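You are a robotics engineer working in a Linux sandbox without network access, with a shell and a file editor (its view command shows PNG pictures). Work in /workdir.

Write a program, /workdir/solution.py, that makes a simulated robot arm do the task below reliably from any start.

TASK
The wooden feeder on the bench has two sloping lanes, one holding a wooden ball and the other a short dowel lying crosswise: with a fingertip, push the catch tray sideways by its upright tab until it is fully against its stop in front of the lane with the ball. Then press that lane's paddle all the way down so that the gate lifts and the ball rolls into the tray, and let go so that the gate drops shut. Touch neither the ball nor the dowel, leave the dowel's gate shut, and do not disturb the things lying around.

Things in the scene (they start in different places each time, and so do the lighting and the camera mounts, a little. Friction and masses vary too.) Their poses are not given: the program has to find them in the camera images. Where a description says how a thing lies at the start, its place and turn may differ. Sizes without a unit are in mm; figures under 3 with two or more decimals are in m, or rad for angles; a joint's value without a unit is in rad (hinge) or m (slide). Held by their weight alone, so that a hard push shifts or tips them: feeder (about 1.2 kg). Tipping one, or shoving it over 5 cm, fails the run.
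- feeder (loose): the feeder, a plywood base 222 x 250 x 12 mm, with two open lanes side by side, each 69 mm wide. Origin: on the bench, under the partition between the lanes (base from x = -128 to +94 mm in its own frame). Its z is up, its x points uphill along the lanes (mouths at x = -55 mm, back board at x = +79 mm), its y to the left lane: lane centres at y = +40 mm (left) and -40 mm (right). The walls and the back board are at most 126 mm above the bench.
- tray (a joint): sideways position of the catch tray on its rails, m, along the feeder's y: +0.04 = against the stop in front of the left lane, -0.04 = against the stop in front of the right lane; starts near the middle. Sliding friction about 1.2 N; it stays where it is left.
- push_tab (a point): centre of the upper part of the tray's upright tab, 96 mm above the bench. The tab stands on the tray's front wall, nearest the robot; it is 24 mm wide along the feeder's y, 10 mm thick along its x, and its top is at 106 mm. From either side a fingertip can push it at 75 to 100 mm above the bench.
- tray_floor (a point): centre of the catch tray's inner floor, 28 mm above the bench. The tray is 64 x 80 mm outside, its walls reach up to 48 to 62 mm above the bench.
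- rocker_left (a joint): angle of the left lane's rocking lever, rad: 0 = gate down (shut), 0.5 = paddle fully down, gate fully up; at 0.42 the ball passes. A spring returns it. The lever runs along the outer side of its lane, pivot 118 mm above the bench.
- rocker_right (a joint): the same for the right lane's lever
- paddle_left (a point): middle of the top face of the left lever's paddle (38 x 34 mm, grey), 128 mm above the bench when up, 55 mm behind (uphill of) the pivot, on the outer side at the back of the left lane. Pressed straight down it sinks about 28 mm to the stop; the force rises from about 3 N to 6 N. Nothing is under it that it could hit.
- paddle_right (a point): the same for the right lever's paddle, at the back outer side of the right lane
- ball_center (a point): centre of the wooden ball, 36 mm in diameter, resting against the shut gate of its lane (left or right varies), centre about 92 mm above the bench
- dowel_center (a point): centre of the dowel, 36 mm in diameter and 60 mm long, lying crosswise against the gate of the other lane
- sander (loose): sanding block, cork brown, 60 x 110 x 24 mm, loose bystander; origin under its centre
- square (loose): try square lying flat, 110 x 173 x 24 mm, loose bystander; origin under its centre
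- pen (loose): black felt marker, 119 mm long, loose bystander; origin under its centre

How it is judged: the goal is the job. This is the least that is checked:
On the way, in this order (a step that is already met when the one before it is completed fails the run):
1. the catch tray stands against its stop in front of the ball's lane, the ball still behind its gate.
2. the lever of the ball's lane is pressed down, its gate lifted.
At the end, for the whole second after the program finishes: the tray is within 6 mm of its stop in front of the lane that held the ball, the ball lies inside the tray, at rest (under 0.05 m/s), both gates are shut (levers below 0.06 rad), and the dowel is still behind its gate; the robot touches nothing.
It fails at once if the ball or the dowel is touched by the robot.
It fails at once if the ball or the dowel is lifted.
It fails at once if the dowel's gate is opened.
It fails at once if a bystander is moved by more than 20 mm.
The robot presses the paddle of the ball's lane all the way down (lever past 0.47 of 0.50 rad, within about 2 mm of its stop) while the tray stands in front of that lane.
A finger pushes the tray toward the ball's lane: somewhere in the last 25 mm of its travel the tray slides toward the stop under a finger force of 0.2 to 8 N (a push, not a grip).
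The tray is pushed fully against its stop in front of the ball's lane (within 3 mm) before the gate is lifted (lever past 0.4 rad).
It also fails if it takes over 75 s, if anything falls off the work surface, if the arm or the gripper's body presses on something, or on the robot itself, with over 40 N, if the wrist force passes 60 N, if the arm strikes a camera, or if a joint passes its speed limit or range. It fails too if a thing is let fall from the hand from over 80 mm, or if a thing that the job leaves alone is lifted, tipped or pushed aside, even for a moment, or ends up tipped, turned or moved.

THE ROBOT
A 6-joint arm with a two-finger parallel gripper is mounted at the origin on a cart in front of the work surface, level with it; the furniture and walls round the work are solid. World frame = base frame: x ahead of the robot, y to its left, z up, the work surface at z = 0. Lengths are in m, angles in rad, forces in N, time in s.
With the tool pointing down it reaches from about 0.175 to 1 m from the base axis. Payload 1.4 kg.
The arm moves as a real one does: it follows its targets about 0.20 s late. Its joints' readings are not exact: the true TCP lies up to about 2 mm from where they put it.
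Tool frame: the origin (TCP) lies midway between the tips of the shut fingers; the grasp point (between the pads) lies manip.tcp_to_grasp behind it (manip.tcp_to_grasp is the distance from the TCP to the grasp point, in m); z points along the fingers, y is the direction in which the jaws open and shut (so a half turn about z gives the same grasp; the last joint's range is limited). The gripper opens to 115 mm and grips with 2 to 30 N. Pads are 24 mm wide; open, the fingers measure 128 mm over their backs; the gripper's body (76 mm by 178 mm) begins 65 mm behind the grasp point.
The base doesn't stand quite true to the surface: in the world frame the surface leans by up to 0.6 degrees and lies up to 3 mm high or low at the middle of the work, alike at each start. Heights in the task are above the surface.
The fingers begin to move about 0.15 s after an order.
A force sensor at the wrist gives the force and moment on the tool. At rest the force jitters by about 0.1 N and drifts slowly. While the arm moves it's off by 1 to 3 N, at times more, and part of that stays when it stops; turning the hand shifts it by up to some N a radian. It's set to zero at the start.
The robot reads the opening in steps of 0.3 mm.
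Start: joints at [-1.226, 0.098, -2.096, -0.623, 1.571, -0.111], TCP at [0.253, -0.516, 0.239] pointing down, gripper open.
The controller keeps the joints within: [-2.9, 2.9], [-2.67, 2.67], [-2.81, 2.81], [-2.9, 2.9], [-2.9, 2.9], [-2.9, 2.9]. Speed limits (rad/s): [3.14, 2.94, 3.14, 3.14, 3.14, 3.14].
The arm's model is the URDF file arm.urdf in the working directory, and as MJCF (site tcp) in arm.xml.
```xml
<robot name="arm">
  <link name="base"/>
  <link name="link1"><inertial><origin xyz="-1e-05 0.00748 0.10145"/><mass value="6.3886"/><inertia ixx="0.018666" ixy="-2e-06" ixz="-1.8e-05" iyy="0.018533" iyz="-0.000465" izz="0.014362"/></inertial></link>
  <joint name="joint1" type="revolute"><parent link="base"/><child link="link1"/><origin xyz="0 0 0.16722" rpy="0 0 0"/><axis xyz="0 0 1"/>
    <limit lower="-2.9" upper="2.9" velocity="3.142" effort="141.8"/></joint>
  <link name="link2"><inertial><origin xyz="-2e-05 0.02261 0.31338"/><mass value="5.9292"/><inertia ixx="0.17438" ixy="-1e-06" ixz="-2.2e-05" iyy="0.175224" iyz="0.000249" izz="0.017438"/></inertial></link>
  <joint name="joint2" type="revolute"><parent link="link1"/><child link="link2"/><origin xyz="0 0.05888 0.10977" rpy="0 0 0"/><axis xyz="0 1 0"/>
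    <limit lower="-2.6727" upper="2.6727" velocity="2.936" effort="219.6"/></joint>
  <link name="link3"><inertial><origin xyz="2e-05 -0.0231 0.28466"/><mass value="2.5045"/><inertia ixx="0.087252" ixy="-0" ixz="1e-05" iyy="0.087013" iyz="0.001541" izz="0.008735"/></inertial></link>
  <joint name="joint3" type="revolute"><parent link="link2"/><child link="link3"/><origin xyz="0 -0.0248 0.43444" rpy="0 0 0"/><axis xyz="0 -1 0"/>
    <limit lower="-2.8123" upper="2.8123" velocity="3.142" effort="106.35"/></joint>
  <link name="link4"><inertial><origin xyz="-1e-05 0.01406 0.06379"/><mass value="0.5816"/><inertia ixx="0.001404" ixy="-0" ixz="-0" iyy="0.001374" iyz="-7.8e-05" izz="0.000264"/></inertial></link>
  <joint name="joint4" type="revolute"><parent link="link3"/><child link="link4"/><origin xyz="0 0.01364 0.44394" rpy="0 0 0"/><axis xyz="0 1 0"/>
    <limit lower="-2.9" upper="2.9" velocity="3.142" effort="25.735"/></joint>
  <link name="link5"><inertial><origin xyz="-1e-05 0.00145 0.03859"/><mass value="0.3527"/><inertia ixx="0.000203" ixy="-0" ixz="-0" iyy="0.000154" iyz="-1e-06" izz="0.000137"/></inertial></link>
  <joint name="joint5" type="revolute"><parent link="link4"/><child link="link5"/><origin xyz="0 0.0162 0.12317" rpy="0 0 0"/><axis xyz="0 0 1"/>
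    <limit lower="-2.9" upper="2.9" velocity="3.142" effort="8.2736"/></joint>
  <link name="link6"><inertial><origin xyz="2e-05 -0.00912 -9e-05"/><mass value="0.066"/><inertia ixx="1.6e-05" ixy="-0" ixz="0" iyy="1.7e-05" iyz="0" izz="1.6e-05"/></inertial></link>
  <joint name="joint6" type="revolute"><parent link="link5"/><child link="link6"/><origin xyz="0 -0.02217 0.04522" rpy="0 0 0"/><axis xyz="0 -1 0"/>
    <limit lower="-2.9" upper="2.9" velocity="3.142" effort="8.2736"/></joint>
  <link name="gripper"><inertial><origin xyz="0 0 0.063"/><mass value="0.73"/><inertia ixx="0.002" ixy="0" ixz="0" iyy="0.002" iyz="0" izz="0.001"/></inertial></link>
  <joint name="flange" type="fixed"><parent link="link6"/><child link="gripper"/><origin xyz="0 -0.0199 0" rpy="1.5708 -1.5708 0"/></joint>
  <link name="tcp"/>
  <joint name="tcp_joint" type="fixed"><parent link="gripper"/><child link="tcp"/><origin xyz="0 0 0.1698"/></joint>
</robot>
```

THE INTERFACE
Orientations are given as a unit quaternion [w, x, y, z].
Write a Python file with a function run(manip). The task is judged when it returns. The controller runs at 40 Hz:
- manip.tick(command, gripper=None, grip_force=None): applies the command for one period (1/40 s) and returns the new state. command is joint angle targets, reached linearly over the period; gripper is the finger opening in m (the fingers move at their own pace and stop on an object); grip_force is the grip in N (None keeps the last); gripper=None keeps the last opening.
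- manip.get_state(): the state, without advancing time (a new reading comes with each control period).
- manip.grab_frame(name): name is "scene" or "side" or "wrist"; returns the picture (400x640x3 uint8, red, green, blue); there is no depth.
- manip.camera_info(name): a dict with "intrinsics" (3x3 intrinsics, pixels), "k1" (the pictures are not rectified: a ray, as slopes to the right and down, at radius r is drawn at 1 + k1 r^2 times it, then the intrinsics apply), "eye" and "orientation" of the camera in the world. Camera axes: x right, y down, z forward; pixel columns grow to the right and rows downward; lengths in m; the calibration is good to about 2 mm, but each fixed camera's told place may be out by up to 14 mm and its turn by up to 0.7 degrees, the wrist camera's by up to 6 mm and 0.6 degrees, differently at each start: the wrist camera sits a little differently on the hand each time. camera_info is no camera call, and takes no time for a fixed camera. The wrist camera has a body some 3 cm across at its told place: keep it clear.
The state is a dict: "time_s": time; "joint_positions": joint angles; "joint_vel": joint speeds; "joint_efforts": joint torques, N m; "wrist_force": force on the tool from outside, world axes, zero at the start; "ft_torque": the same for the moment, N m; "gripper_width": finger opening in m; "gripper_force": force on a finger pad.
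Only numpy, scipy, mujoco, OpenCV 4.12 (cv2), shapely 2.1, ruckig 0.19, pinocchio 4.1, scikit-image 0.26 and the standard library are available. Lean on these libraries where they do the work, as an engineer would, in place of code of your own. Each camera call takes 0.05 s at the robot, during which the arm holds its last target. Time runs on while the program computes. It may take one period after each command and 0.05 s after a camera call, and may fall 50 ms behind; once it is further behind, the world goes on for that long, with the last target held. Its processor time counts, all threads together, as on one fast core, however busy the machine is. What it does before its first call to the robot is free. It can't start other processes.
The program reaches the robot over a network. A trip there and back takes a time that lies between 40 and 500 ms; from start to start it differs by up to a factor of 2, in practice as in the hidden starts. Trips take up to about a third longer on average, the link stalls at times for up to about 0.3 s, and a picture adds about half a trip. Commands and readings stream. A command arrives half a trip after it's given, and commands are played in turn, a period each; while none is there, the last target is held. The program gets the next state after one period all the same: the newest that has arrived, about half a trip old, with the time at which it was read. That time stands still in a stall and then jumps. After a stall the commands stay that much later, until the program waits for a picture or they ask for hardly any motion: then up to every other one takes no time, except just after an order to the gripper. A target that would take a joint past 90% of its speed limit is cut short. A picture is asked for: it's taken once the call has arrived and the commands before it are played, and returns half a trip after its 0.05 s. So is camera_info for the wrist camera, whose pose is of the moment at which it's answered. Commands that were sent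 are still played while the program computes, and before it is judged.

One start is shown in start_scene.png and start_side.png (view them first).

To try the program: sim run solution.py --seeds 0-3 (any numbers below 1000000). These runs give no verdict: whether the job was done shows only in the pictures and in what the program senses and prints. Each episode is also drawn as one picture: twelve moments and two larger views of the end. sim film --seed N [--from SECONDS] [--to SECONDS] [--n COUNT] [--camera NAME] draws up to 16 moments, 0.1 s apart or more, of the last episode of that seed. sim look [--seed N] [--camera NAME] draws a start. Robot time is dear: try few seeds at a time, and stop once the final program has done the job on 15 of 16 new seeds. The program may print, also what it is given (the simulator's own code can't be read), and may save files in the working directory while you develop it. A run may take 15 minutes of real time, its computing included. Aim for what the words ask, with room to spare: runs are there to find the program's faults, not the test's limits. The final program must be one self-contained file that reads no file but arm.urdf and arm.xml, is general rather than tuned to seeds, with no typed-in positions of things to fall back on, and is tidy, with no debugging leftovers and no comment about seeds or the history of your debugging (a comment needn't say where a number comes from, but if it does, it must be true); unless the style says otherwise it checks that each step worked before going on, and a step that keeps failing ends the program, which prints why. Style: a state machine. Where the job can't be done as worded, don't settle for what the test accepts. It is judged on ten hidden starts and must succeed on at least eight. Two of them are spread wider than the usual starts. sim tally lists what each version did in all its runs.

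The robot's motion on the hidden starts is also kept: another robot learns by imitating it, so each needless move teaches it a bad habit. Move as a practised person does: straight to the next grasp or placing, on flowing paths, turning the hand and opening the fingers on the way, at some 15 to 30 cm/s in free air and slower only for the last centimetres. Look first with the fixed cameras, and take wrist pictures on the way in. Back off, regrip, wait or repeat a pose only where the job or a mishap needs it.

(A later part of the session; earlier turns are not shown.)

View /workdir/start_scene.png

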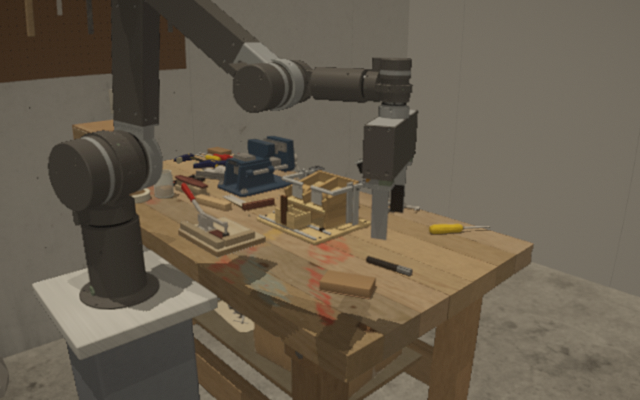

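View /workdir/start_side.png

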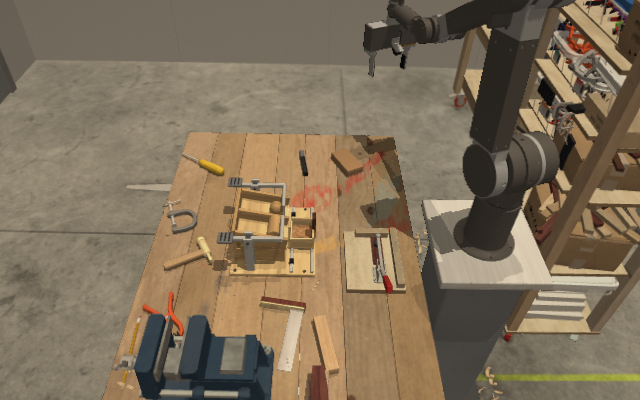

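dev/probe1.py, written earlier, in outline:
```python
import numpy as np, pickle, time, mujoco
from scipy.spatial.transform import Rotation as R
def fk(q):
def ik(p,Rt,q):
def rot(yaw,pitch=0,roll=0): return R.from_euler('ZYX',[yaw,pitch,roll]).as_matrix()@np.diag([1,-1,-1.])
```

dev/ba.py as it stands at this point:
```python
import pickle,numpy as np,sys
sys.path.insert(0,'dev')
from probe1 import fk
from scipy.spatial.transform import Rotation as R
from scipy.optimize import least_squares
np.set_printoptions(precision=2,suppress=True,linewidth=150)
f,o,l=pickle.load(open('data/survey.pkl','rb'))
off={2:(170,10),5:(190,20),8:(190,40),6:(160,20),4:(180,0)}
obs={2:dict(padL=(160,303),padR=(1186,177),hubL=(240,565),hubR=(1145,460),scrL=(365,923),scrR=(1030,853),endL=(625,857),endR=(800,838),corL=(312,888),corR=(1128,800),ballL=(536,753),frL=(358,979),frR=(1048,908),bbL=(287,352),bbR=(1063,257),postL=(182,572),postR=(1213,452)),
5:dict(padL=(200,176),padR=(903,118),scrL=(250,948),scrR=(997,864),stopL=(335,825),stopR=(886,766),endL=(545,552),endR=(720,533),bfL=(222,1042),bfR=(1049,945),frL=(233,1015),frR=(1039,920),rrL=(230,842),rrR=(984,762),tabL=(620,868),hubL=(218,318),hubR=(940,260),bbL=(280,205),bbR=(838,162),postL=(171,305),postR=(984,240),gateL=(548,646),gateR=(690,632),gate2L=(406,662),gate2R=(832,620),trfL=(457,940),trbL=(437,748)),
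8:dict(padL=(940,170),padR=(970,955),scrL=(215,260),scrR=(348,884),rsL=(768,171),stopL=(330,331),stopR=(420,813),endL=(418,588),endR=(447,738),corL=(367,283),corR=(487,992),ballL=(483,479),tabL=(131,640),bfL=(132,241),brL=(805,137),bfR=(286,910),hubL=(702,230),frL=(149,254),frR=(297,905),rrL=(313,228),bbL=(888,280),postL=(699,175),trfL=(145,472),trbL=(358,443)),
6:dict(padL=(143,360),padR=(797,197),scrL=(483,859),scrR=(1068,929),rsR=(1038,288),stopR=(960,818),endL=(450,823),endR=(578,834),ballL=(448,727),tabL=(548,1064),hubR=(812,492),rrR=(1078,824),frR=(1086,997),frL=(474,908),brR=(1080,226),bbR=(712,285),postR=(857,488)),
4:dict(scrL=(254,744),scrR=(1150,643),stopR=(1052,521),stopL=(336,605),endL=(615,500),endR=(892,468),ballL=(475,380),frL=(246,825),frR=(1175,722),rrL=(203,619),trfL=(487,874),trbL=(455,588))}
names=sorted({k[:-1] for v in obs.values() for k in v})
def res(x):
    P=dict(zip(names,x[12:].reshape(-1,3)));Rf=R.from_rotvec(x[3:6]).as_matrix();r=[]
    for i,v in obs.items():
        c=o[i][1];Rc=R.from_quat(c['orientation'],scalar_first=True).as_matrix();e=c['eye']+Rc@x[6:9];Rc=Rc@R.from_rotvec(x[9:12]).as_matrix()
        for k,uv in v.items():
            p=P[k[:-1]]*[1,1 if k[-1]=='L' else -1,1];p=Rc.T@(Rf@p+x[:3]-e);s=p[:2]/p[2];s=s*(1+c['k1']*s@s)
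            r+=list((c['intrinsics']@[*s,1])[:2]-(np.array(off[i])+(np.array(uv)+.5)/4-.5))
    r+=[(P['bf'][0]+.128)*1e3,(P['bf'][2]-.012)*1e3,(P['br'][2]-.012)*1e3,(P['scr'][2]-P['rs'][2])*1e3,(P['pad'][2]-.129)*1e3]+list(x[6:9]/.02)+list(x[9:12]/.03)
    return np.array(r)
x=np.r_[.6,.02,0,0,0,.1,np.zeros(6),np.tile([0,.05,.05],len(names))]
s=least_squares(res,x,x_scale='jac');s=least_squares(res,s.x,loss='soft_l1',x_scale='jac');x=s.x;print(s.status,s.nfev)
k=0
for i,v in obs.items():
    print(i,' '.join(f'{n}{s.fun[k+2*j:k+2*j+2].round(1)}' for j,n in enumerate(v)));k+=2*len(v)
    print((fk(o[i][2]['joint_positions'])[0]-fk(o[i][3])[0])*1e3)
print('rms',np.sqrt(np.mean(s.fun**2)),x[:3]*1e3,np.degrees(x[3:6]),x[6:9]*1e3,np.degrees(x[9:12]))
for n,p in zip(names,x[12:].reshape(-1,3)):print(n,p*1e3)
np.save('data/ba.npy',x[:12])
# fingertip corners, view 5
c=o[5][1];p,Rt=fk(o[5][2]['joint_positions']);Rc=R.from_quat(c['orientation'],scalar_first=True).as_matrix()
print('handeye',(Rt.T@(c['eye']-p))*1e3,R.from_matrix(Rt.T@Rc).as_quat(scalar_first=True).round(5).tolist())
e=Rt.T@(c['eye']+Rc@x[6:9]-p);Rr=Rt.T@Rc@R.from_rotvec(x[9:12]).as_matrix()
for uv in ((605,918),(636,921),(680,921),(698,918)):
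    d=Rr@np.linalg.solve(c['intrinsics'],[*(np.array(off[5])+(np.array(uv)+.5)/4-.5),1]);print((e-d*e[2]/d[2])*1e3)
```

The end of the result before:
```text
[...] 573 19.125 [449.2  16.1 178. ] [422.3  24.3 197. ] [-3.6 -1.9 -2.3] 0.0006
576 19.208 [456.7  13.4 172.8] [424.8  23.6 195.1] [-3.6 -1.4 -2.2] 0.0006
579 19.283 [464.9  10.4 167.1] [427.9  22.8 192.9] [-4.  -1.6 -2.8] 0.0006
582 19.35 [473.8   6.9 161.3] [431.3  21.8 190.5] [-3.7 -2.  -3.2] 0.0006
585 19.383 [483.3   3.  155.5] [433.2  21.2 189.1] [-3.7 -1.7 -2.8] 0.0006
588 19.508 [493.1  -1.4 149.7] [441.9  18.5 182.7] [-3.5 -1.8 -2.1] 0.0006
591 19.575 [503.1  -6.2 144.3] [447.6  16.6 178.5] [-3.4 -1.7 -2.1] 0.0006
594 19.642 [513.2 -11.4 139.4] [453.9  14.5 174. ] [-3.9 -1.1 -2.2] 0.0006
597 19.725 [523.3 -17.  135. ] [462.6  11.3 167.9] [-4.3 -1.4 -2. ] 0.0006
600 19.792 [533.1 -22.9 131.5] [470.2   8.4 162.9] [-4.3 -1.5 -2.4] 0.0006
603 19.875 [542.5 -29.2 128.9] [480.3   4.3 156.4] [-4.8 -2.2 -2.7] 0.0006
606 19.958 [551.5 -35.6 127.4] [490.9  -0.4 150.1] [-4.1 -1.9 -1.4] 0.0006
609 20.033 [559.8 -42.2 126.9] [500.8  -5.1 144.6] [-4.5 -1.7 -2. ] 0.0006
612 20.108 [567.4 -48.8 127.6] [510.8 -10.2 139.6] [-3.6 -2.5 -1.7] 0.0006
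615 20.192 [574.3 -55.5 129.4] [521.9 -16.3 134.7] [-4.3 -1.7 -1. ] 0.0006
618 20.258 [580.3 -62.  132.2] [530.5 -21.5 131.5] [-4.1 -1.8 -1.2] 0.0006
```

```bash
cd /workdir; python - <<'E'
s=open('dev/ba.py').read()
s=s.replace("x[12:].reshape(-1,3)","x[15:].reshape(-1,3)").replace("np.zeros(6),np.tile","np.zeros(9),np.tile")
s=s.replace("p=Rc.T@(Rf@p+x[:3]-e)","p=(R.from_rotvec([0,0,x[14]]).apply(p)+[x[12],x[13],0]) if i>5 else p;p=Rc.T@(Rf@p+x[:3]-e)")
s=s.replace("np.save('data/ba.npy',x[:12])","np.save('data/ba3.npy',x[:15]);print(x[12:14]*1e3,np.degrees(x[14]))")
open('dev/ba3.py','w').write(s)
import pickle,cv2,numpy as np
f,o,l=pickle.load(open('data/survey.pkl','rb'))
im=np.hstack([o[i][0][240:,320:440,::-1] for i in (1,5)])
cv2.imwrite('/tmp/f.png',np.clip(cv2.resize(im,None,fx=7,fy=7,interpolation=cv2.INTER_CUBIC)*2.,0,255).astype('uint8'))
E
python dev/ba3.py | tail -28
```

View /tmp/f.png

```text
4 scrL[ 0.1 -0.1] scrR[-0.1  0. ] stopR[-0.2  0.1] stopL[-0.3 -0.1] endL[-0.2 -0. ] endR[-0.2 -0.2] ballL[-0.2  0.3] frL[ 0.2 -0.6] frR[-0.5 -0.3] rrL[ 0.6 -0.1] trfL[ 0.  -0.3] trbL[ 0.2 -0.6]
[ 0.01 -0.01 -0.  ]
rms 0.3856174022812698 [600.71  16.74   0.73] [-0.17 -1.03  6.64] [-4.99 -2.74 -0.38] [ 0.25  0.59 -0.02]
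ball [-21.37  43.13  94.88]
bb [ 83.43  82.11 125.99]
bf [-128.    125.1    11.98]
br [ 92.3  124.86  11.8 ]
cor [-40.81 100.22 123.39]
end [-42.09  22.05 121.12]
fr [-121.77  120.74   18.81]
gate [-45.18  20.2   79.49]
gate2 [-47.13  60.07  81.67]
hub [ 40.26 100.51 126.54]
pad [ 95.34 104.68 129.23]
post [ 40.68 112.27 131.45]
rr [-67.65 120.77  18.23]
rs [ 79.05 115.37  15.25]
scr [-101.59  115.6    15.26]
stop [-67.37  87.58  21.56]
tab [-123.69   15.16  107.58]
trb [-61.46  54.44  55.86]
trf [-123.51   55.08   69.34]
[ 3.62 -3.84] 1.9413029786477884
handeye [  82.63  -16.72 -149.99] [0.69843, -0.10932, -0.11025, 0.69864]
[10.66 -6.54  0.  ]
[10.2  -2.27  0.  ]
[10.19  3.79  0.  ]
[10.64  6.24  0.  ]
```

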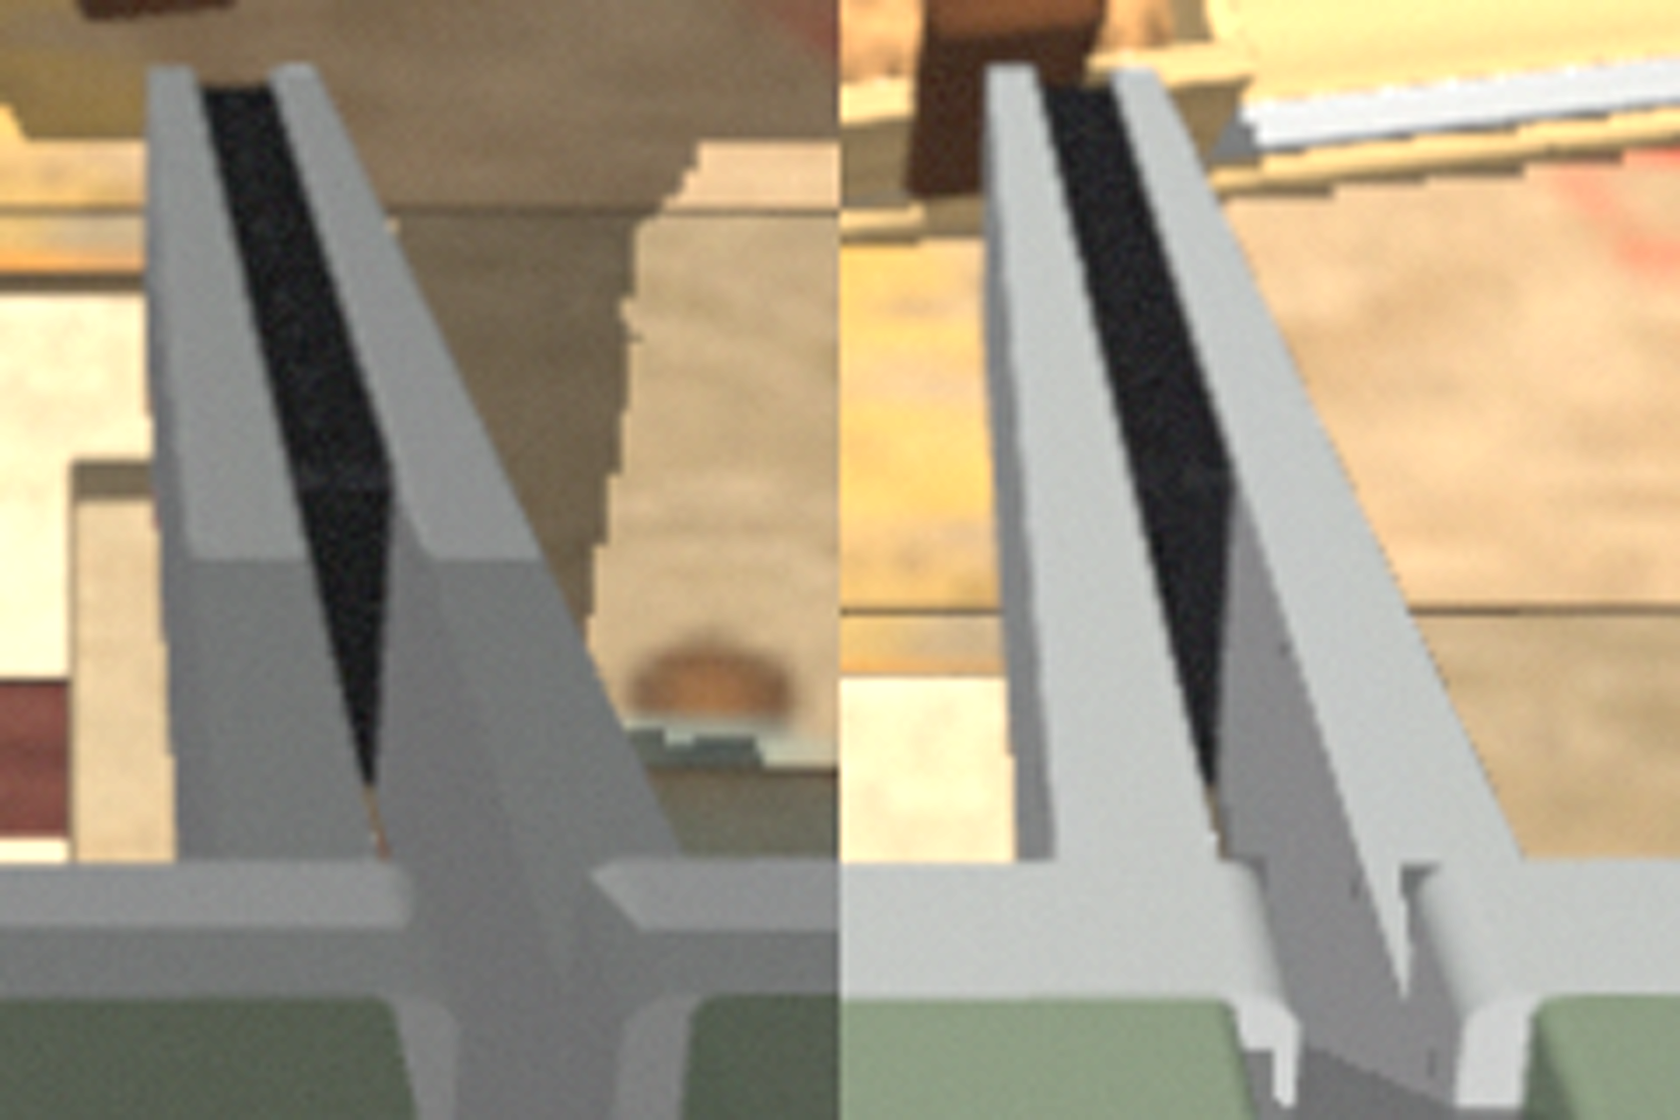

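```bash
cd /workdir; cat > solution.py <<'E'
"""Feeder job: push the catch tray in front of the ball's lane, then let the ball out into it.

A state machine (class Job). The side camera finds the feeder; one wrist picture on the way in
fixes its pose, the tab's place and the ball's lane; both end stops are then found by force.
Lengths are in m. "side" is +1 for the feeder's left lane and -1 for its right lane.
"""
import itertools
from dataclasses import dataclass
from enum import Enum, auto

import cv2
import mujoco
import numpy as np
from scipy.ndimage import map_coordinates, uniform_filter1d
from scipy.spatial.transform import Rotation

cv2.setNumThreads(1)

PERIOD = 1 / 40
MM = 1e-3

# The feeder, in its own frame.
LANE_Y = 40 * MM
TAB_X, TAB_HALF_WIDTH, TAB_TOP = -123 * MM, 12 * MM, 106 * MM
PIVOT_X, PIVOT_Z, LEVER_STOP = 41 * MM, 118 * MM, 0.5
PADDLE_Y, PADDLE_TOP = 105 * MM, 128 * MM
BALL_X, BALL_Z, BALL_RADIUS = -21 * MM, 92.5 * MM, 18 * MM
TRAY_X, TRAY_FLOOR = -92 * MM, 28 * MM

# The shut fingers, in the tool frame.
TIP_HALF_LENGTH = 12 * MM
FINGER_HALF_THICKNESS = 8 * MM
PAD_CORNER = np.array([10.5, 0, -1.0]) * MM

# Motion.
VIEW_POINT = np.array([-110, 0, 220]) * MM
PUSH_HEIGHT = 88 * MM
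PRESS_LEVER_ARM = 50 * MM
CLEAR_HEIGHT = 170 * MM
TRAVEL_SPEED, NEAR_SPEED, CONTACT_SPEED, CREEP_SPEED = 0.28, 0.15, 0.05, 0.005
ACCELERATION = 0.7
COLLISION_FORCE = 25.0
MAX_ATTEMPTS = 3


class StepFailed(Exception):
    """A step did not have the effect it should."""


# ---------------------------------------------------------------- geometry

@dataclass
class Pose:
    rotation: np.ndarray
    position: np.ndarray

    def apply(self, points):
        return np.asarray(points) @ self.rotation.T + self.position

    def inverse(self):
        return Pose(self.rotation.T, -self.rotation.T @ self.position)

    def __matmul__(self, other):
        return Pose(self.rotation @ other.rotation, self.apply(other.position))

    @property
    def yaw(self):
        return np.arctan2(self.rotation[1, 0], self.rotation[0, 0])

    @staticmethod
    def from_vector(vector):
        """The pose for a translation followed by a rotation vector."""
        return Pose(cv2.Rodrigues(np.array(vector[3:], float))[0], np.array(vector[:3], float))


@dataclass
class Camera:
    intrinsics: np.ndarray
    k1: float
    pose: Pose

    @staticmethod
    def from_info(info):
        rotation = Rotation.from_quat(np.roll(info["orientation"], -1)).as_matrix()
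        return Camera(np.array(info["intrinsics"]), info["k1"], Pose(rotation, np.array(info["eye"])))

    def at(self, pose):
        return Camera(self.intrinsics, self.k1, pose)

    def project(self, points):
        rays = (np.asarray(points) - self.pose.position) @ self.pose.rotation
        slopes = rays[..., :2] / rays[..., 2:]
        slopes = slopes * (1 + self.k1 * np.sum(slopes ** 2, axis=-1, keepdims=True))
        return slopes @ self.intrinsics[:2, :2].T + self.intrinsics[:2, 2]


def box(xs, ys, zs):
    """Corners of a box whose extents are given in mm."""
    return np.array(list(itertools.product(xs, ys, zs))) * MM


def rod(x, z, radius, ys):
    """Rim points of a cylinder along y, given in mm."""
    angles = np.linspace(0, 2 * np.pi, 24, endpoint=False)
    return np.array([(x + radius * np.cos(a), y, z + radius * np.sin(a)) for y in ys for a in angles]) * MM


def lever_parts(side):
    """Paddle, arm and gate bar of a lever at rest, each a convex set of points."""
    parts = [box((77, 115), (88, 122), (123, 128)),
             box((-45, 77), (96.5, 104.5), (113, 123)),
             rod(-42, 118, 4.5, (20, 102))]
    return [part * (1, side, 1) for part in parts]


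FRONT_RAIL = box((-125, -118), (-121, 121), (12, 16))
GREY_PARTS = lever_parts(1) + lever_parts(-1) + [FRONT_RAIL]


# ---------------------------------------------------------------- vision

def sample(image, pixels):
    """Bilinear readings of a one-channel image; NaN outside it."""
    return map_coordinates(image, [pixels[..., 1], pixels[..., 0]], order=1, cval=np.nan)


def warmth(picture):
    """About 0 on grey and 0.3 on wood, in light and in shadow alike."""
    red, blue = picture[..., 0].astype(np.float32), picture[..., 2].astype(np.float32)
    return (red - blue) / (red + blue + 8)


def log_brightness(picture):
    return np.log(picture.mean(axis=2, dtype=np.float32) + 8)


def outline(camera, part, spacing):
    """Points on a convex part's silhouette, `spacing` pixels apart, with outward image normals."""
    pixels = camera.project(part)
    hull = cv2.convexHull(pixels.astype(np.float32), returnPoints=False)[:, 0]
    points, normals = [np.empty((0, 3))], [np.empty((0, 2))]
    for a, b in zip(hull, np.roll(hull, -1)):
        edge = pixels[b] - pixels[a]
        length = np.linalg.norm(edge)
        count = int(length / spacing)
        if count:
            shares = (np.arange(count)[:, None] + 0.5) / count
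            points.append(part[a] + shares * (part[b] - part[a]))
            normals.append(np.tile([edge[1] / length, -edge[0] / length], (count, 1)))
    return np.vstack(points), np.vstack(normals)


def search_feeder(warm, camera, centre, reach, yaws):
    """Rough (x, y, yaw) of the feeder: the grey levers matched in a top view at their height."""
    cell, half = 3 * MM, 46
    steps = np.arange(-int(reach / cell) - half, int(reach / cell) + half + 1) * cell
    xs, ys = np.meshgrid(centre[0] + steps, centre[1] + steps)
    pixels = camera.project(np.dstack([xs, ys, np.full_like(xs, PIVOT_Z + 4 * MM)])).astype(np.float32)
    grey = np.clip((0.22 - warm) / 0.16, 0, 1)
    top_view = cv2.remap(grey, pixels, None, cv2.INTER_LINEAR)

    levers = np.zeros((2 * half + 1,) * 2, np.float32)
    for part in lever_parts(1) + lever_parts(-1):
        corners = (part[:, :2] / cell + half) * 16
        cv2.fillConvexPoly(levers, cv2.convexHull(corners.astype(np.int32)), 1.0, shift=4)
    template = cv2.GaussianBlur(levers, (0, 0), 1.0) - cv2.GaussianBlur(levers, (0, 0), 4.0)

    best = (-np.inf, None)
    for yaw in yaws:
        turn = cv2.getRotationMatrix2D((half, half), -np.degrees(yaw), 1)
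        scores = cv2.matchTemplate(top_view, cv2.warpAffine(template, turn, template.shape), cv2.TM_CCORR)
        _, score, _, (column, row) = cv2.minMaxLoc(scores)
        if score > best[0]:
            best = (score, (xs[0, column + half], ys[row + half, 0], yaw))
    return best[1]


def match_grey_edges(warm, camera, parts, reach):
    """Pair the parts' silhouettes with the grey-to-wood edges within `reach` pixels of them.

    Returns the model points, their normals, the matched pixels and the share that found a match.
    """
    points, normals = map(np.vstack, zip(*(outline(camera, part, 3.0) for part in parts)))
    offsets = np.arange(-reach - 1.5, reach + 1.6, 0.5)
    pixels = camera.project(points)
    profiles = sample(warm, pixels[:, None] + offsets[:, None] * normals[:, None])
    seen = np.isfinite(profiles).all(axis=1)
    profiles = np.nan_to_num(profiles)
    rises = profiles[:, 4:] - profiles[:, :-4]
    peak = np.argmax(rises[:, 1:-1], axis=1) + 1
    rows = np.arange(len(points))
    before, top, after = (rises[rows, peak + k] for k in (-1, 0, 1))
    found = seen & (top > 0.08) & (top >= before) & (top >= after) & (profiles[rows, peak] < 0.17)
    shift = offsets[peak + 2] + 0.25 * (after - before) / np.maximum(2 * top - before - after, 1e-6)
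    matches = pixels + shift[:, None] * normals
    return points[found], normals[found], matches[found], found.sum() / max(seen.sum(), 1)


def fit_feeder(warm, camera, guess, mount_error, landmark=None):
    """Fit the feeder's pose and the camera's mounting error together to the grey parts' edges.

    `landmark` is a (world point, pixel) pair that ties down the mounting error.
    Returns the feeder's pose in the world and the camera in the feeder's frame.
    """
    def unpack(x):
        feeder, mounted = Pose.from_vector(x[:6]), camera.at(camera.pose @ Pose.from_vector(x[6:]))
        return feeder, mounted, mounted.at(feeder.inverse() @ mounted.pose)

    def misfit(x, points, normals, matches):
        _, mounted, local = unpack(x)
        edges = np.sum((local.project(points) - matches) * normals, axis=1)
        if landmark is None:
            return edges
        return np.r_[edges, 3 * (mounted.project(landmark[0]) - landmark[1])]

    prior = np.r_[guess[0], guess[1], 0, 0, 0, guess[2], np.zeros(6)]
    spread = np.r_[1, 1, 2.5 * MM, 0.006, 0.006, 1, [mount_error] * 3, [0.006] * 3]
    x = prior.copy()
    for reach in (6, 4, 3, 2, 2):
        *pairs, _ = match_grey_edges(warm, unpack(x)[2], GREY_PARTS, reach)
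        count = len(pairs[0])
        residual = misfit(x, *pairs)
        jacobian = np.column_stack([(misfit(x + 1e-6 * d, *pairs) - residual) / 1e-6 for d in np.eye(12)])
        step = np.zeros(12)
        for _ in range(4):
            weights = np.ones(len(residual))
            weights[:count] = 1 / (1 + ((residual + jacobian @ step)[:count] / (reach / 4)) ** 2)
            weighted = jacobian.T * weights
            step = -np.linalg.solve(weighted @ jacobian + np.diag(spread ** -2.0),
                                    weighted @ residual + (x - prior) / spread ** 2)
        x += step
    feeder, _, local = unpack(x)
    share = match_grey_edges(warm, local, GREY_PARTS, 1)[3]
    if share < 0.35:
        raise StepFailed(f"the feeder is not recognised ({share:.0%} of its edges match)")
    return feeder, local


def find_pad_corner(picture, expected):
    """The pixel where the black stripe of the shut pads ends, between the grey fingertips."""
    bright = log_brightness(picture)
    columns = expected[0] + np.arange(-22, 22.1, 0.25)
    rows = np.arange(-22.0, 56.0) + round(expected[1])
    lean = 0.25
    grid = np.dstack(np.broadcast_arrays(columns + lean * (rows[:, None] - expected[1]), rows[:, None]))
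    strip = sample(bright, grid)
    black = uniform_filter1d(strip, 36, axis=1)
    flank = uniform_filter1d(strip, 12, axis=1)
    contrast = np.minimum(np.roll(flank, 34, axis=1), np.roll(flank, -34, axis=1)) - black
    middle = np.argmax(np.median(contrast[44:], axis=0))
    stripe = contrast[:, middle]
    level = np.median(stripe[44:])
    if level < 0.3:
        raise StepFailed("the fingertips are not seen in the wrist picture")

    darkness = black[:, middle] - np.median(black[44:, middle])
    end = 44
    while end > 0 and stripe[end] > level / 2 and darkness[end] < level / 2:
        end -= 1
    profile = strip[end + 3:end + 15].mean(axis=0)
    slopes = np.gradient(np.exp(profile))
    left, right = (slice(max(middle + k - 12, 0), middle + k + 13) for k in (-24, 24))
    edges = [np.average(columns[part], weights=np.maximum(sign * slopes[part], 0) ** 2 + 1e-9)
             for part, sign in ((left, -1), (right, 1))]
    row = rows[end] + 0.5
    return np.array([np.mean(edges) + lean * (row - expected[1]), row])


def find_tab(picture, camera):
    """The tray's position along y, from its dark tab."""
    bright = log_brightness(picture)
    points, normals = outline(camera, box((-128, -118), (-12, 12), (72, 106)), 2.0)
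    places = np.arange(-46, 46.1, 0.5) * MM
    pixels = camera.project(points + places[:, None, None] * (0, 1, 0))
    contrast = np.nan_to_num(sample(bright, pixels + 1.5 * normals) - sample(bright, pixels - 1.5 * normals))
    scores = np.clip(contrast, -0.6, 0.6).mean(axis=1)
    if scores.max() < 0.15:
        raise StepFailed("the tray's tab is not seen")
    return places[np.argmax(scores)]


class Contours:
    """Scores how well the picture's edges run along a given outline, from -1 to 1."""

    def __init__(self, picture, camera):
        self.camera = camera
        smooth = cv2.GaussianBlur(np.log(picture.astype(np.float32) + 8), (0, 0), 0.8)
        dx, dy = (cv2.Sobel(smooth, cv2.CV_32F, *axis, scale=1 / 8) for axis in ((1, 0), (0, 1)))
        xx, yy, xy = (cv2.transform(product, np.ones((1, 3))) for product in (dx * dx, dy * dy, dx * dy))
        energy = xx + yy + 0.04 ** 2
        self.cos2, self.sin2 = (xx - yy) / energy, 2 * xy / energy

    def score(self, pixels, normals):
        angle = 2 * np.arctan2(normals[..., 1], normals[..., 0])
        along = sample(self.cos2, pixels) * np.cos(angle) + sample(self.sin2, pixels) * np.sin(angle)
        return np.nan_to_num(along).mean(axis=-1)

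    def ball(self, xs, ys, z):
        """Best score of a ball centred at any of the given places."""
        centres = np.array(list(itertools.product(xs, ys, [z])))
        sight = centres.mean(axis=0) - self.camera.pose.position
        across = np.linalg.svd(sight[None])[2][1:]
        angles = np.linspace(0, 2 * np.pi, 40, endpoint=False)
        rim = BALL_RADIUS * np.column_stack([np.cos(angles), np.sin(angles)]) @ across
        pixels = self.camera.project(centres[:, None] + rim)
        return self.score(pixels, pixels - pixels.mean(axis=1, keepdims=True)).max()

    def ball_in_lane(self, side):
        return self.ball(BALL_X + np.arange(-2, 2.1) * MM, side * LANE_Y + np.arange(-17, 17.1) * MM, BALL_Z)

    def ball_in_tray(self, side):
        return self.ball(TRAY_X + np.arange(-12, 12.1) * MM, side * LANE_Y + np.arange(-20, 20.1) * MM,
                         TRAY_FLOOR + BALL_RADIUS)


# ---------------------------------------------------------------- motion

def plan_path(start, legs):
    """Positions, one per period, along straight legs joined by rounded corners.

    Each leg is (end point, speed limit, how far from its end the corner may be cut).
    """
    corners = np.array([start] + [leg[0] for leg in legs], float)
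    lengths = np.maximum(np.linalg.norm(np.diff(corners, axis=0), axis=1), 1e-9)
    headings = np.diff(corners, axis=0) / lengths[:, None]
    points, limits = [corners[:1]], [[0.0]]

    def add_curve(control, end, speed):
        begin = points[-1][-1]
        count = int(np.ceil(np.linalg.norm(end - begin) / (0.5 * MM) - 1e-6))
        if count > 0:
            t = np.linspace(0, 1, count + 1)[1:, None]
            points.append((1 - t) ** 2 * begin + 2 * t * (1 - t) * control + t ** 2 * end)
            limits.append(np.full(count, speed))

    for i, (_, speed, cut) in enumerate(legs):
        corner = corners[i + 1]
        cut = min(cut, np.linalg.norm(corner - points[-1][-1]), 0.6 * lengths[i + 1]) if i + 1 < len(legs) else 0
        entry = corner - cut * headings[i]
        add_curve((points[-1][-1] + entry) / 2, entry, speed)
        if cut:
            add_curve(corner, corner + cut * headings[i + 1], max(speed, legs[i + 1][1]))
    points, speeds = np.vstack(points), np.concatenate(limits)
    if len(points) < 3:
        return corners[-1:]

    steps = np.linalg.norm(np.diff(points, axis=0), axis=1)
    bends = np.linalg.norm(np.diff(np.diff(points, axis=0) / steps[:, None], axis=0), axis=1) / steps[1:]
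    speeds[1:-1] = np.minimum(speeds[1:-1], np.sqrt(ACCELERATION / np.maximum(bends, 1e-6)))
    speeds[-1] = 0
    gain = 2 * ACCELERATION * np.r_[0, np.cumsum(steps)]
    squares = np.minimum(np.minimum.accumulate(speeds ** 2 - gain) + gain,
                         np.minimum.accumulate((speeds ** 2 + gain)[::-1])[::-1] - gain)
    speeds = np.sqrt(np.maximum(squares, 0))
    times = np.r_[0, np.cumsum(2 * steps / (speeds[1:] + speeds[:-1]))]
    ticks = np.arange(-1, times[-1] / PERIOD + 3) * PERIOD
    path = np.column_stack([np.interp(ticks, times, axis) for axis in points.T])
    return uniform_filter1d(path, 5, axis=0, mode="nearest")


class Arm:
    """Moves the shut fingers, pointing down, along Cartesian paths."""

    def __init__(self, manip):
        self.manip = manip
        self.model = mujoco.MjModel.from_xml_path("arm.xml")
        self.data = mujoco.MjData(self.model)
        self.state = manip.get_state()
        self.command = np.array(self.state["joint_positions"])

    def kinematics(self, joints):
        self.data.qpos[:] = joints
        mujoco.mj_kinematics(self.model, self.data)
        site = self.data.site("tcp")
        return Pose(site.xmat.reshape(3, 3).copy(), site.xpos.copy())

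    def solve(self, position, yaw):
        rotation = Rotation.from_euler("z", yaw).as_matrix() * (1, -1, -1)
        joints, jacobian = self.command.copy(), np.zeros((6, 6))
        for _ in range(8):
            tool = self.kinematics(joints)
            turn = 0.5 * np.cross(tool.rotation.T, rotation.T).sum(axis=0)
            error = np.r_[position - tool.position, turn]
            if np.abs(error).max() < 1e-6:
                return joints
            mujoco.mj_comPos(self.model, self.data)
            mujoco.mj_jacSite(self.model, self.data, jacobian[:3], jacobian[3:], self.model.site("tcp").id)
            joints += np.linalg.solve(jacobian, error)
        raise StepFailed(f"the point {np.round(position, 3)} is out of reach")

    def target(self):
        return self.kinematics(self.command)

    def measured(self):
        return self.kinematics(self.manip.get_state()["joint_positions"])

    def tick(self):
        self.state = self.manip.tick(self.command, gripper=0.0)

    def hold(self, seconds):
        for _ in range(round(seconds / PERIOD)):
            self.tick()

    def follow(self, frame, legs, until=lambda: False):
        """Follow legs given in `frame`, turning the hand to it; True if `until` ended the move."""
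        start = self.target()
        path = frame.apply(plan_path(frame.inverse().apply(start.position), legs))
        turn = np.linspace(0, 1, len(path))
        yaws = start.yaw + (frame.yaw - start.yaw) * turn ** 2 * (3 - 2 * turn)
        for position, yaw in zip(path, yaws):
            self.command = self.solve(position, yaw)
            self.tick()
            if until():
                return True
        return False


class StopFeeler:
    def __init__(self, arm, frame, stop, direction, rise):
        self.arm, self.rise = arm, rise
        self.stop, self.direction = frame.apply(stop), frame.rotation @ direction
        self.forces = []

    def __call__(self):
        self.past = (self.arm.measured().position - self.stop) @ self.direction
        force = -self.arm.state["wrist_force"] @ self.direction
        if self.past < -5 * MM:
            self.forces.append(force)
            return False
        return force - np.median(self.forces[-10:]) > self.rise


# ---------------------------------------------------------------- the job

def run(manip):
    arm = Arm(manip)
    side_camera = Camera.from_info(manip.camera_info("side"))
    wrist = Camera.from_info(manip.camera_info("wrist"))
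    mount = arm.measured().inverse() @ wrist.pose
    warm = warmth(manip.grab_frame("side"))
    guess = search_feeder(warm, side_camera, (0.6, 0), 0.36, np.radians(np.arange(-48, 49, 4)))
    feeder, side_view = fit_feeder(warm, side_camera, guess, 7 * MM)
    print(guess, feeder.position, feeder.yaw)
    arm.follow(feeder, [(VIEW_POINT, TRAVEL_SPEED, 0)])
    arm.hold(0.45)
    picture = manip.grab_frame("wrist")
    tool = arm.measured()
    camera = wrist.at(tool @ mount)
    warm = warmth(picture)
    corner = tool.apply(PAD_CORNER)
    guess = search_feeder(warm, camera, feeder.position, 0.04, feeder.yaw + np.radians([-3, 0, 3]))
    feeder, view = fit_feeder(warm, camera, guess, 3 * MM, (corner, find_pad_corner(picture, camera.project(corner))))
    tray = find_tab(picture, view)
    contours = Contours(picture, view)
    scores = {s: contours.ball_in_lane(s) for s in (1, -1)}
    side = max(scores, key=scores.get)
    print(feeder.position, feeder.yaw, tray, scores)
    manip.note = dict(feeder=(feeder.rotation, feeder.position), side=side, tray=tray)
    gap = TAB_HALF_WIDTH + FINGER_HALF_THICKNESS
    y0 = tray - side * (gap + 12 * MM)
    stop = np.array([TAB_X, side * (LANE_Y - gap), PUSH_HEIGHT]); d = np.array([0, side, 0])
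    arm.follow(feeder, [((TAB_X, y0, 0.14), TRAVEL_SPEED, 0.03), ((TAB_X, y0, PUSH_HEIGHT), 0.1, 0.01),
                        (stop - 5 * MM * d, CONTACT_SPEED, 0), (stop + 5 * MM * d, CREEP_SPEED, 0)], StopFeeler(arm, feeder, stop, d, 3))
    arm.hold(0.6)
    manip.grab_frame("wrist")
    x = PIVOT_X + PRESS_LEVER_ARM + TIP_HALF_LENGTH
    z = PIVOT_Z + (PADDLE_TOP - PIVOT_Z) / np.cos(LEVER_STOP) - PRESS_LEVER_ARM * np.tan(LEVER_STOP)
    y = side * PADDLE_Y
    back = stop - 8 * MM * d
    stop = np.array([x, y, z]); d = np.array([0, 0, -1])
    arm.follow(feeder, [(back, CONTACT_SPEED, 0.005), ((*back[:2], CLEAR_HEIGHT), NEAR_SPEED, 0.04), ((x, y, CLEAR_HEIGHT), TRAVEL_SPEED, 0.03),
                        ((x, y, PADDLE_TOP + 6 * MM), NEAR_SPEED, 0), (stop - 5 * MM * d, CONTACT_SPEED, 0), (stop + 7 * MM * d, CREEP_SPEED, 0)], StopFeeler(arm, feeder, stop, d, 5))
    arm.hold(0.6)
    manip.grab_frame("wrist"); manip.grab_frame("side")
    arm.follow(feeder, [((x, y, PADDLE_TOP + 4 * MM), 0.08, 0), ((x, y, 0.18), NEAR_SPEED, 0)])
    arm.hold(0.3)
    manip.grab_frame("wrist"); manip.grab_frame("side")
E
cat > dev/off.py <<'E'
import sys,pickle,time;sys.path[:0]=['.','dev']
from solution import *
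import solution as S
from probe1 import fk
np.set_printoptions(precision=2,suppress=True,linewidth=150)
def draw(im,cam,parts,k=3):
    im=cv2.resize(im[...,::-1],None,fx=k,fy=k,interpolation=cv2.INTER_CUBIC)
    for p in parts:
        h=cv2.convexHull((((cam.project(p)+.5)*k-.5)*16).astype(np.int32));cv2.polylines(im,[h],True,(0,255,0),1,cv2.LINE_AA,4)
    return im
if __name__=='__main__':
    f,o,l=pickle.load(open('data/survey.pkl','rb'))
    cam=Camera.from_info(f['side'][1])
    ims=[f['side'][0]]+[cv2.imread(f'pics/look_{i}.png')[...,::-1] for i in range(1,9)]
    out=[]
    for im in ims:
        t=time.process_time();w=warmth(im);g=search_feeder(w,cam,(.6,0),.36,np.radians(np.arange(-48,49,4)));t1=time.process_time()
        F,v=fit_feeder(w,cam,g,7e-3);t2=time.process_time();C=Contours(im,v)
        print(np.array(g)*1e3,F.position*1e3,np.degrees(F.yaw),match_grey_edges(w,v,GREY_PARTS,1)[3],C.ball_in_lane(1),C.ball_in_lane(-1),t1-t,t2-t1)
        u=v.project([0,0,.06]).astype(int)*3;out.append(draw(im,v,GREY_PARTS)[u[1]-200:u[1]+200,u[0]-220:u[0]+220])
    cv2.imwrite('/tmp/m.png',np.vstack([np.hstack(out[i:i+3]) for i in (0,3,6)]))
    for i in (0,1,2,4,9):
        im=o[i][0];cam=Camera.from_info(o[i][1]);w=warmth(im);p,Rt=fk(o[i][2]['joint_positions']);c=Pose(Rt,p).apply(PAD_CORNER)
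        t=time.process_time();px=find_pad_corner(im,cam.project(c))
        g=search_feeder(w,cam,(.6,.02),.04,np.radians([4,7,10]));F,v=fit_feeder(w,cam,g,3e-3,(c,px));C=Contours(im,v)
        print(i,px,cam.project(c),F.position*1e3,np.degrees(F.yaw),match_grey_edges(w,v,GREY_PARTS,1)[3],C.ball_in_lane(1),C.ball_in_lane(-1),find_tab(im,v) if i!=2 else 0,time.process_time()-t)
        if i==1:cv2.imwrite('/tmp/w.png',draw(im,v,GREY_PARTS+[box((-128, -118), (-12, 12), (72, 106))+[0,find_tab(im,v),0]],4)[:1100,700:2000])
E
python dev/off.py
```

View /tmp/m.png

View /tmp/w.png

```text
[591.    36.    69.81] [594.57  13.66  -1.01] 6.691955033449621 0.7692307692307693 0.7075874114652023 0.3674058717661519 0.03685936700000014 0.009942574999999954
[570.     6.   209.44] [570.58  -8.01  -0.74] 11.189961613550635 0.75 0.4070839797773617 0.669365544512647 0.029568265999999843 0.009563945000000018
[561.   -45.   139.63] [562.19 -51.78  -0.48] 6.843812572782557 0.7532467532467533 0.3836164032492976 0.658112601288906 0.02922012499999993 0.009378864000000098
[ 510. -159.    0.] [ 508.03 -139.92    0.35] 1.6118684481467056 0.6884057971014492 0.6712359505697287 0.3662725380863782 0.02925920599999987 0.009381824000000094
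[576.    -3.   -69.81] [577.93 -35.17  -1.47] -5.458697967615876 0.6466666666666666 0.6728207037664691 0.33719796852347833 0.029349316000000014 0.009516934000000088
[ 570.   -123.    139.63] [ 569.38 -106.77    0.29] 6.959448493514973 0.7391304347826086 0.4233915495924114 0.6625051953720045 0.029429145000000156 0.009491784999999808
[549.   -99.   -69.81] [547.21 -84.79  -0.  ] -3.517315584756183 0.7364864864864865 0.42753114646969587 0.6367915327694911 0.029620295000000185 0.009690624999999953
[ 567.    -39.   -139.63] [567.54 -39.22  -0.26] -9.11189514598451 0.7066666666666667 0.7235895456014052 0.35533954744203394 0.029711405999999885 0.009803305000000151
[570.   -66.    69.81] [572.07 -70.21  -0.4 ] 2.96674733364668 0.7516778523489933 0.39800675792686296 0.6355448388574505 0.02991157599999994 0.009418174999999973
0 [353.58 252.5 ] [347.12 244.01] [598.42  18.97   0.86] 6.500194177239281 0.6984924623115578 0.8222168179901892 0.4397727985098294 0.015 0.04045126199999993
1 [353.24 251.5 ] [347.11 244.  ] [598.34  18.47   0.3 ] 6.476515356219626 0.6844349680170576 0.8090181538006685 0.37982048488296216 0.0155 0.03419048300000016
2 [353.56 252.5 ] [347.09 244.01] [597.84  18.6    0.01] 6.406655799132333 0.6226415094339622 0.8451918526281519 0.34138247651999976 0 0.030313585999999892
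4 [353.58 252.5 ] [347.11 244.01] [598.29  17.67   0.91] 6.463230501021408 0.5823970037453183 0.8456431579011108 0.3407203306806908 0.0155 0.037201797000000036
9 [353.59 252.5 ] [347.09 244.01] [601.97  16.03  -0.12] 8.494508381261713 0.696969696969697 0.8507439598085368 0.40293073444780625 0.0155 0.03473446400000002
```

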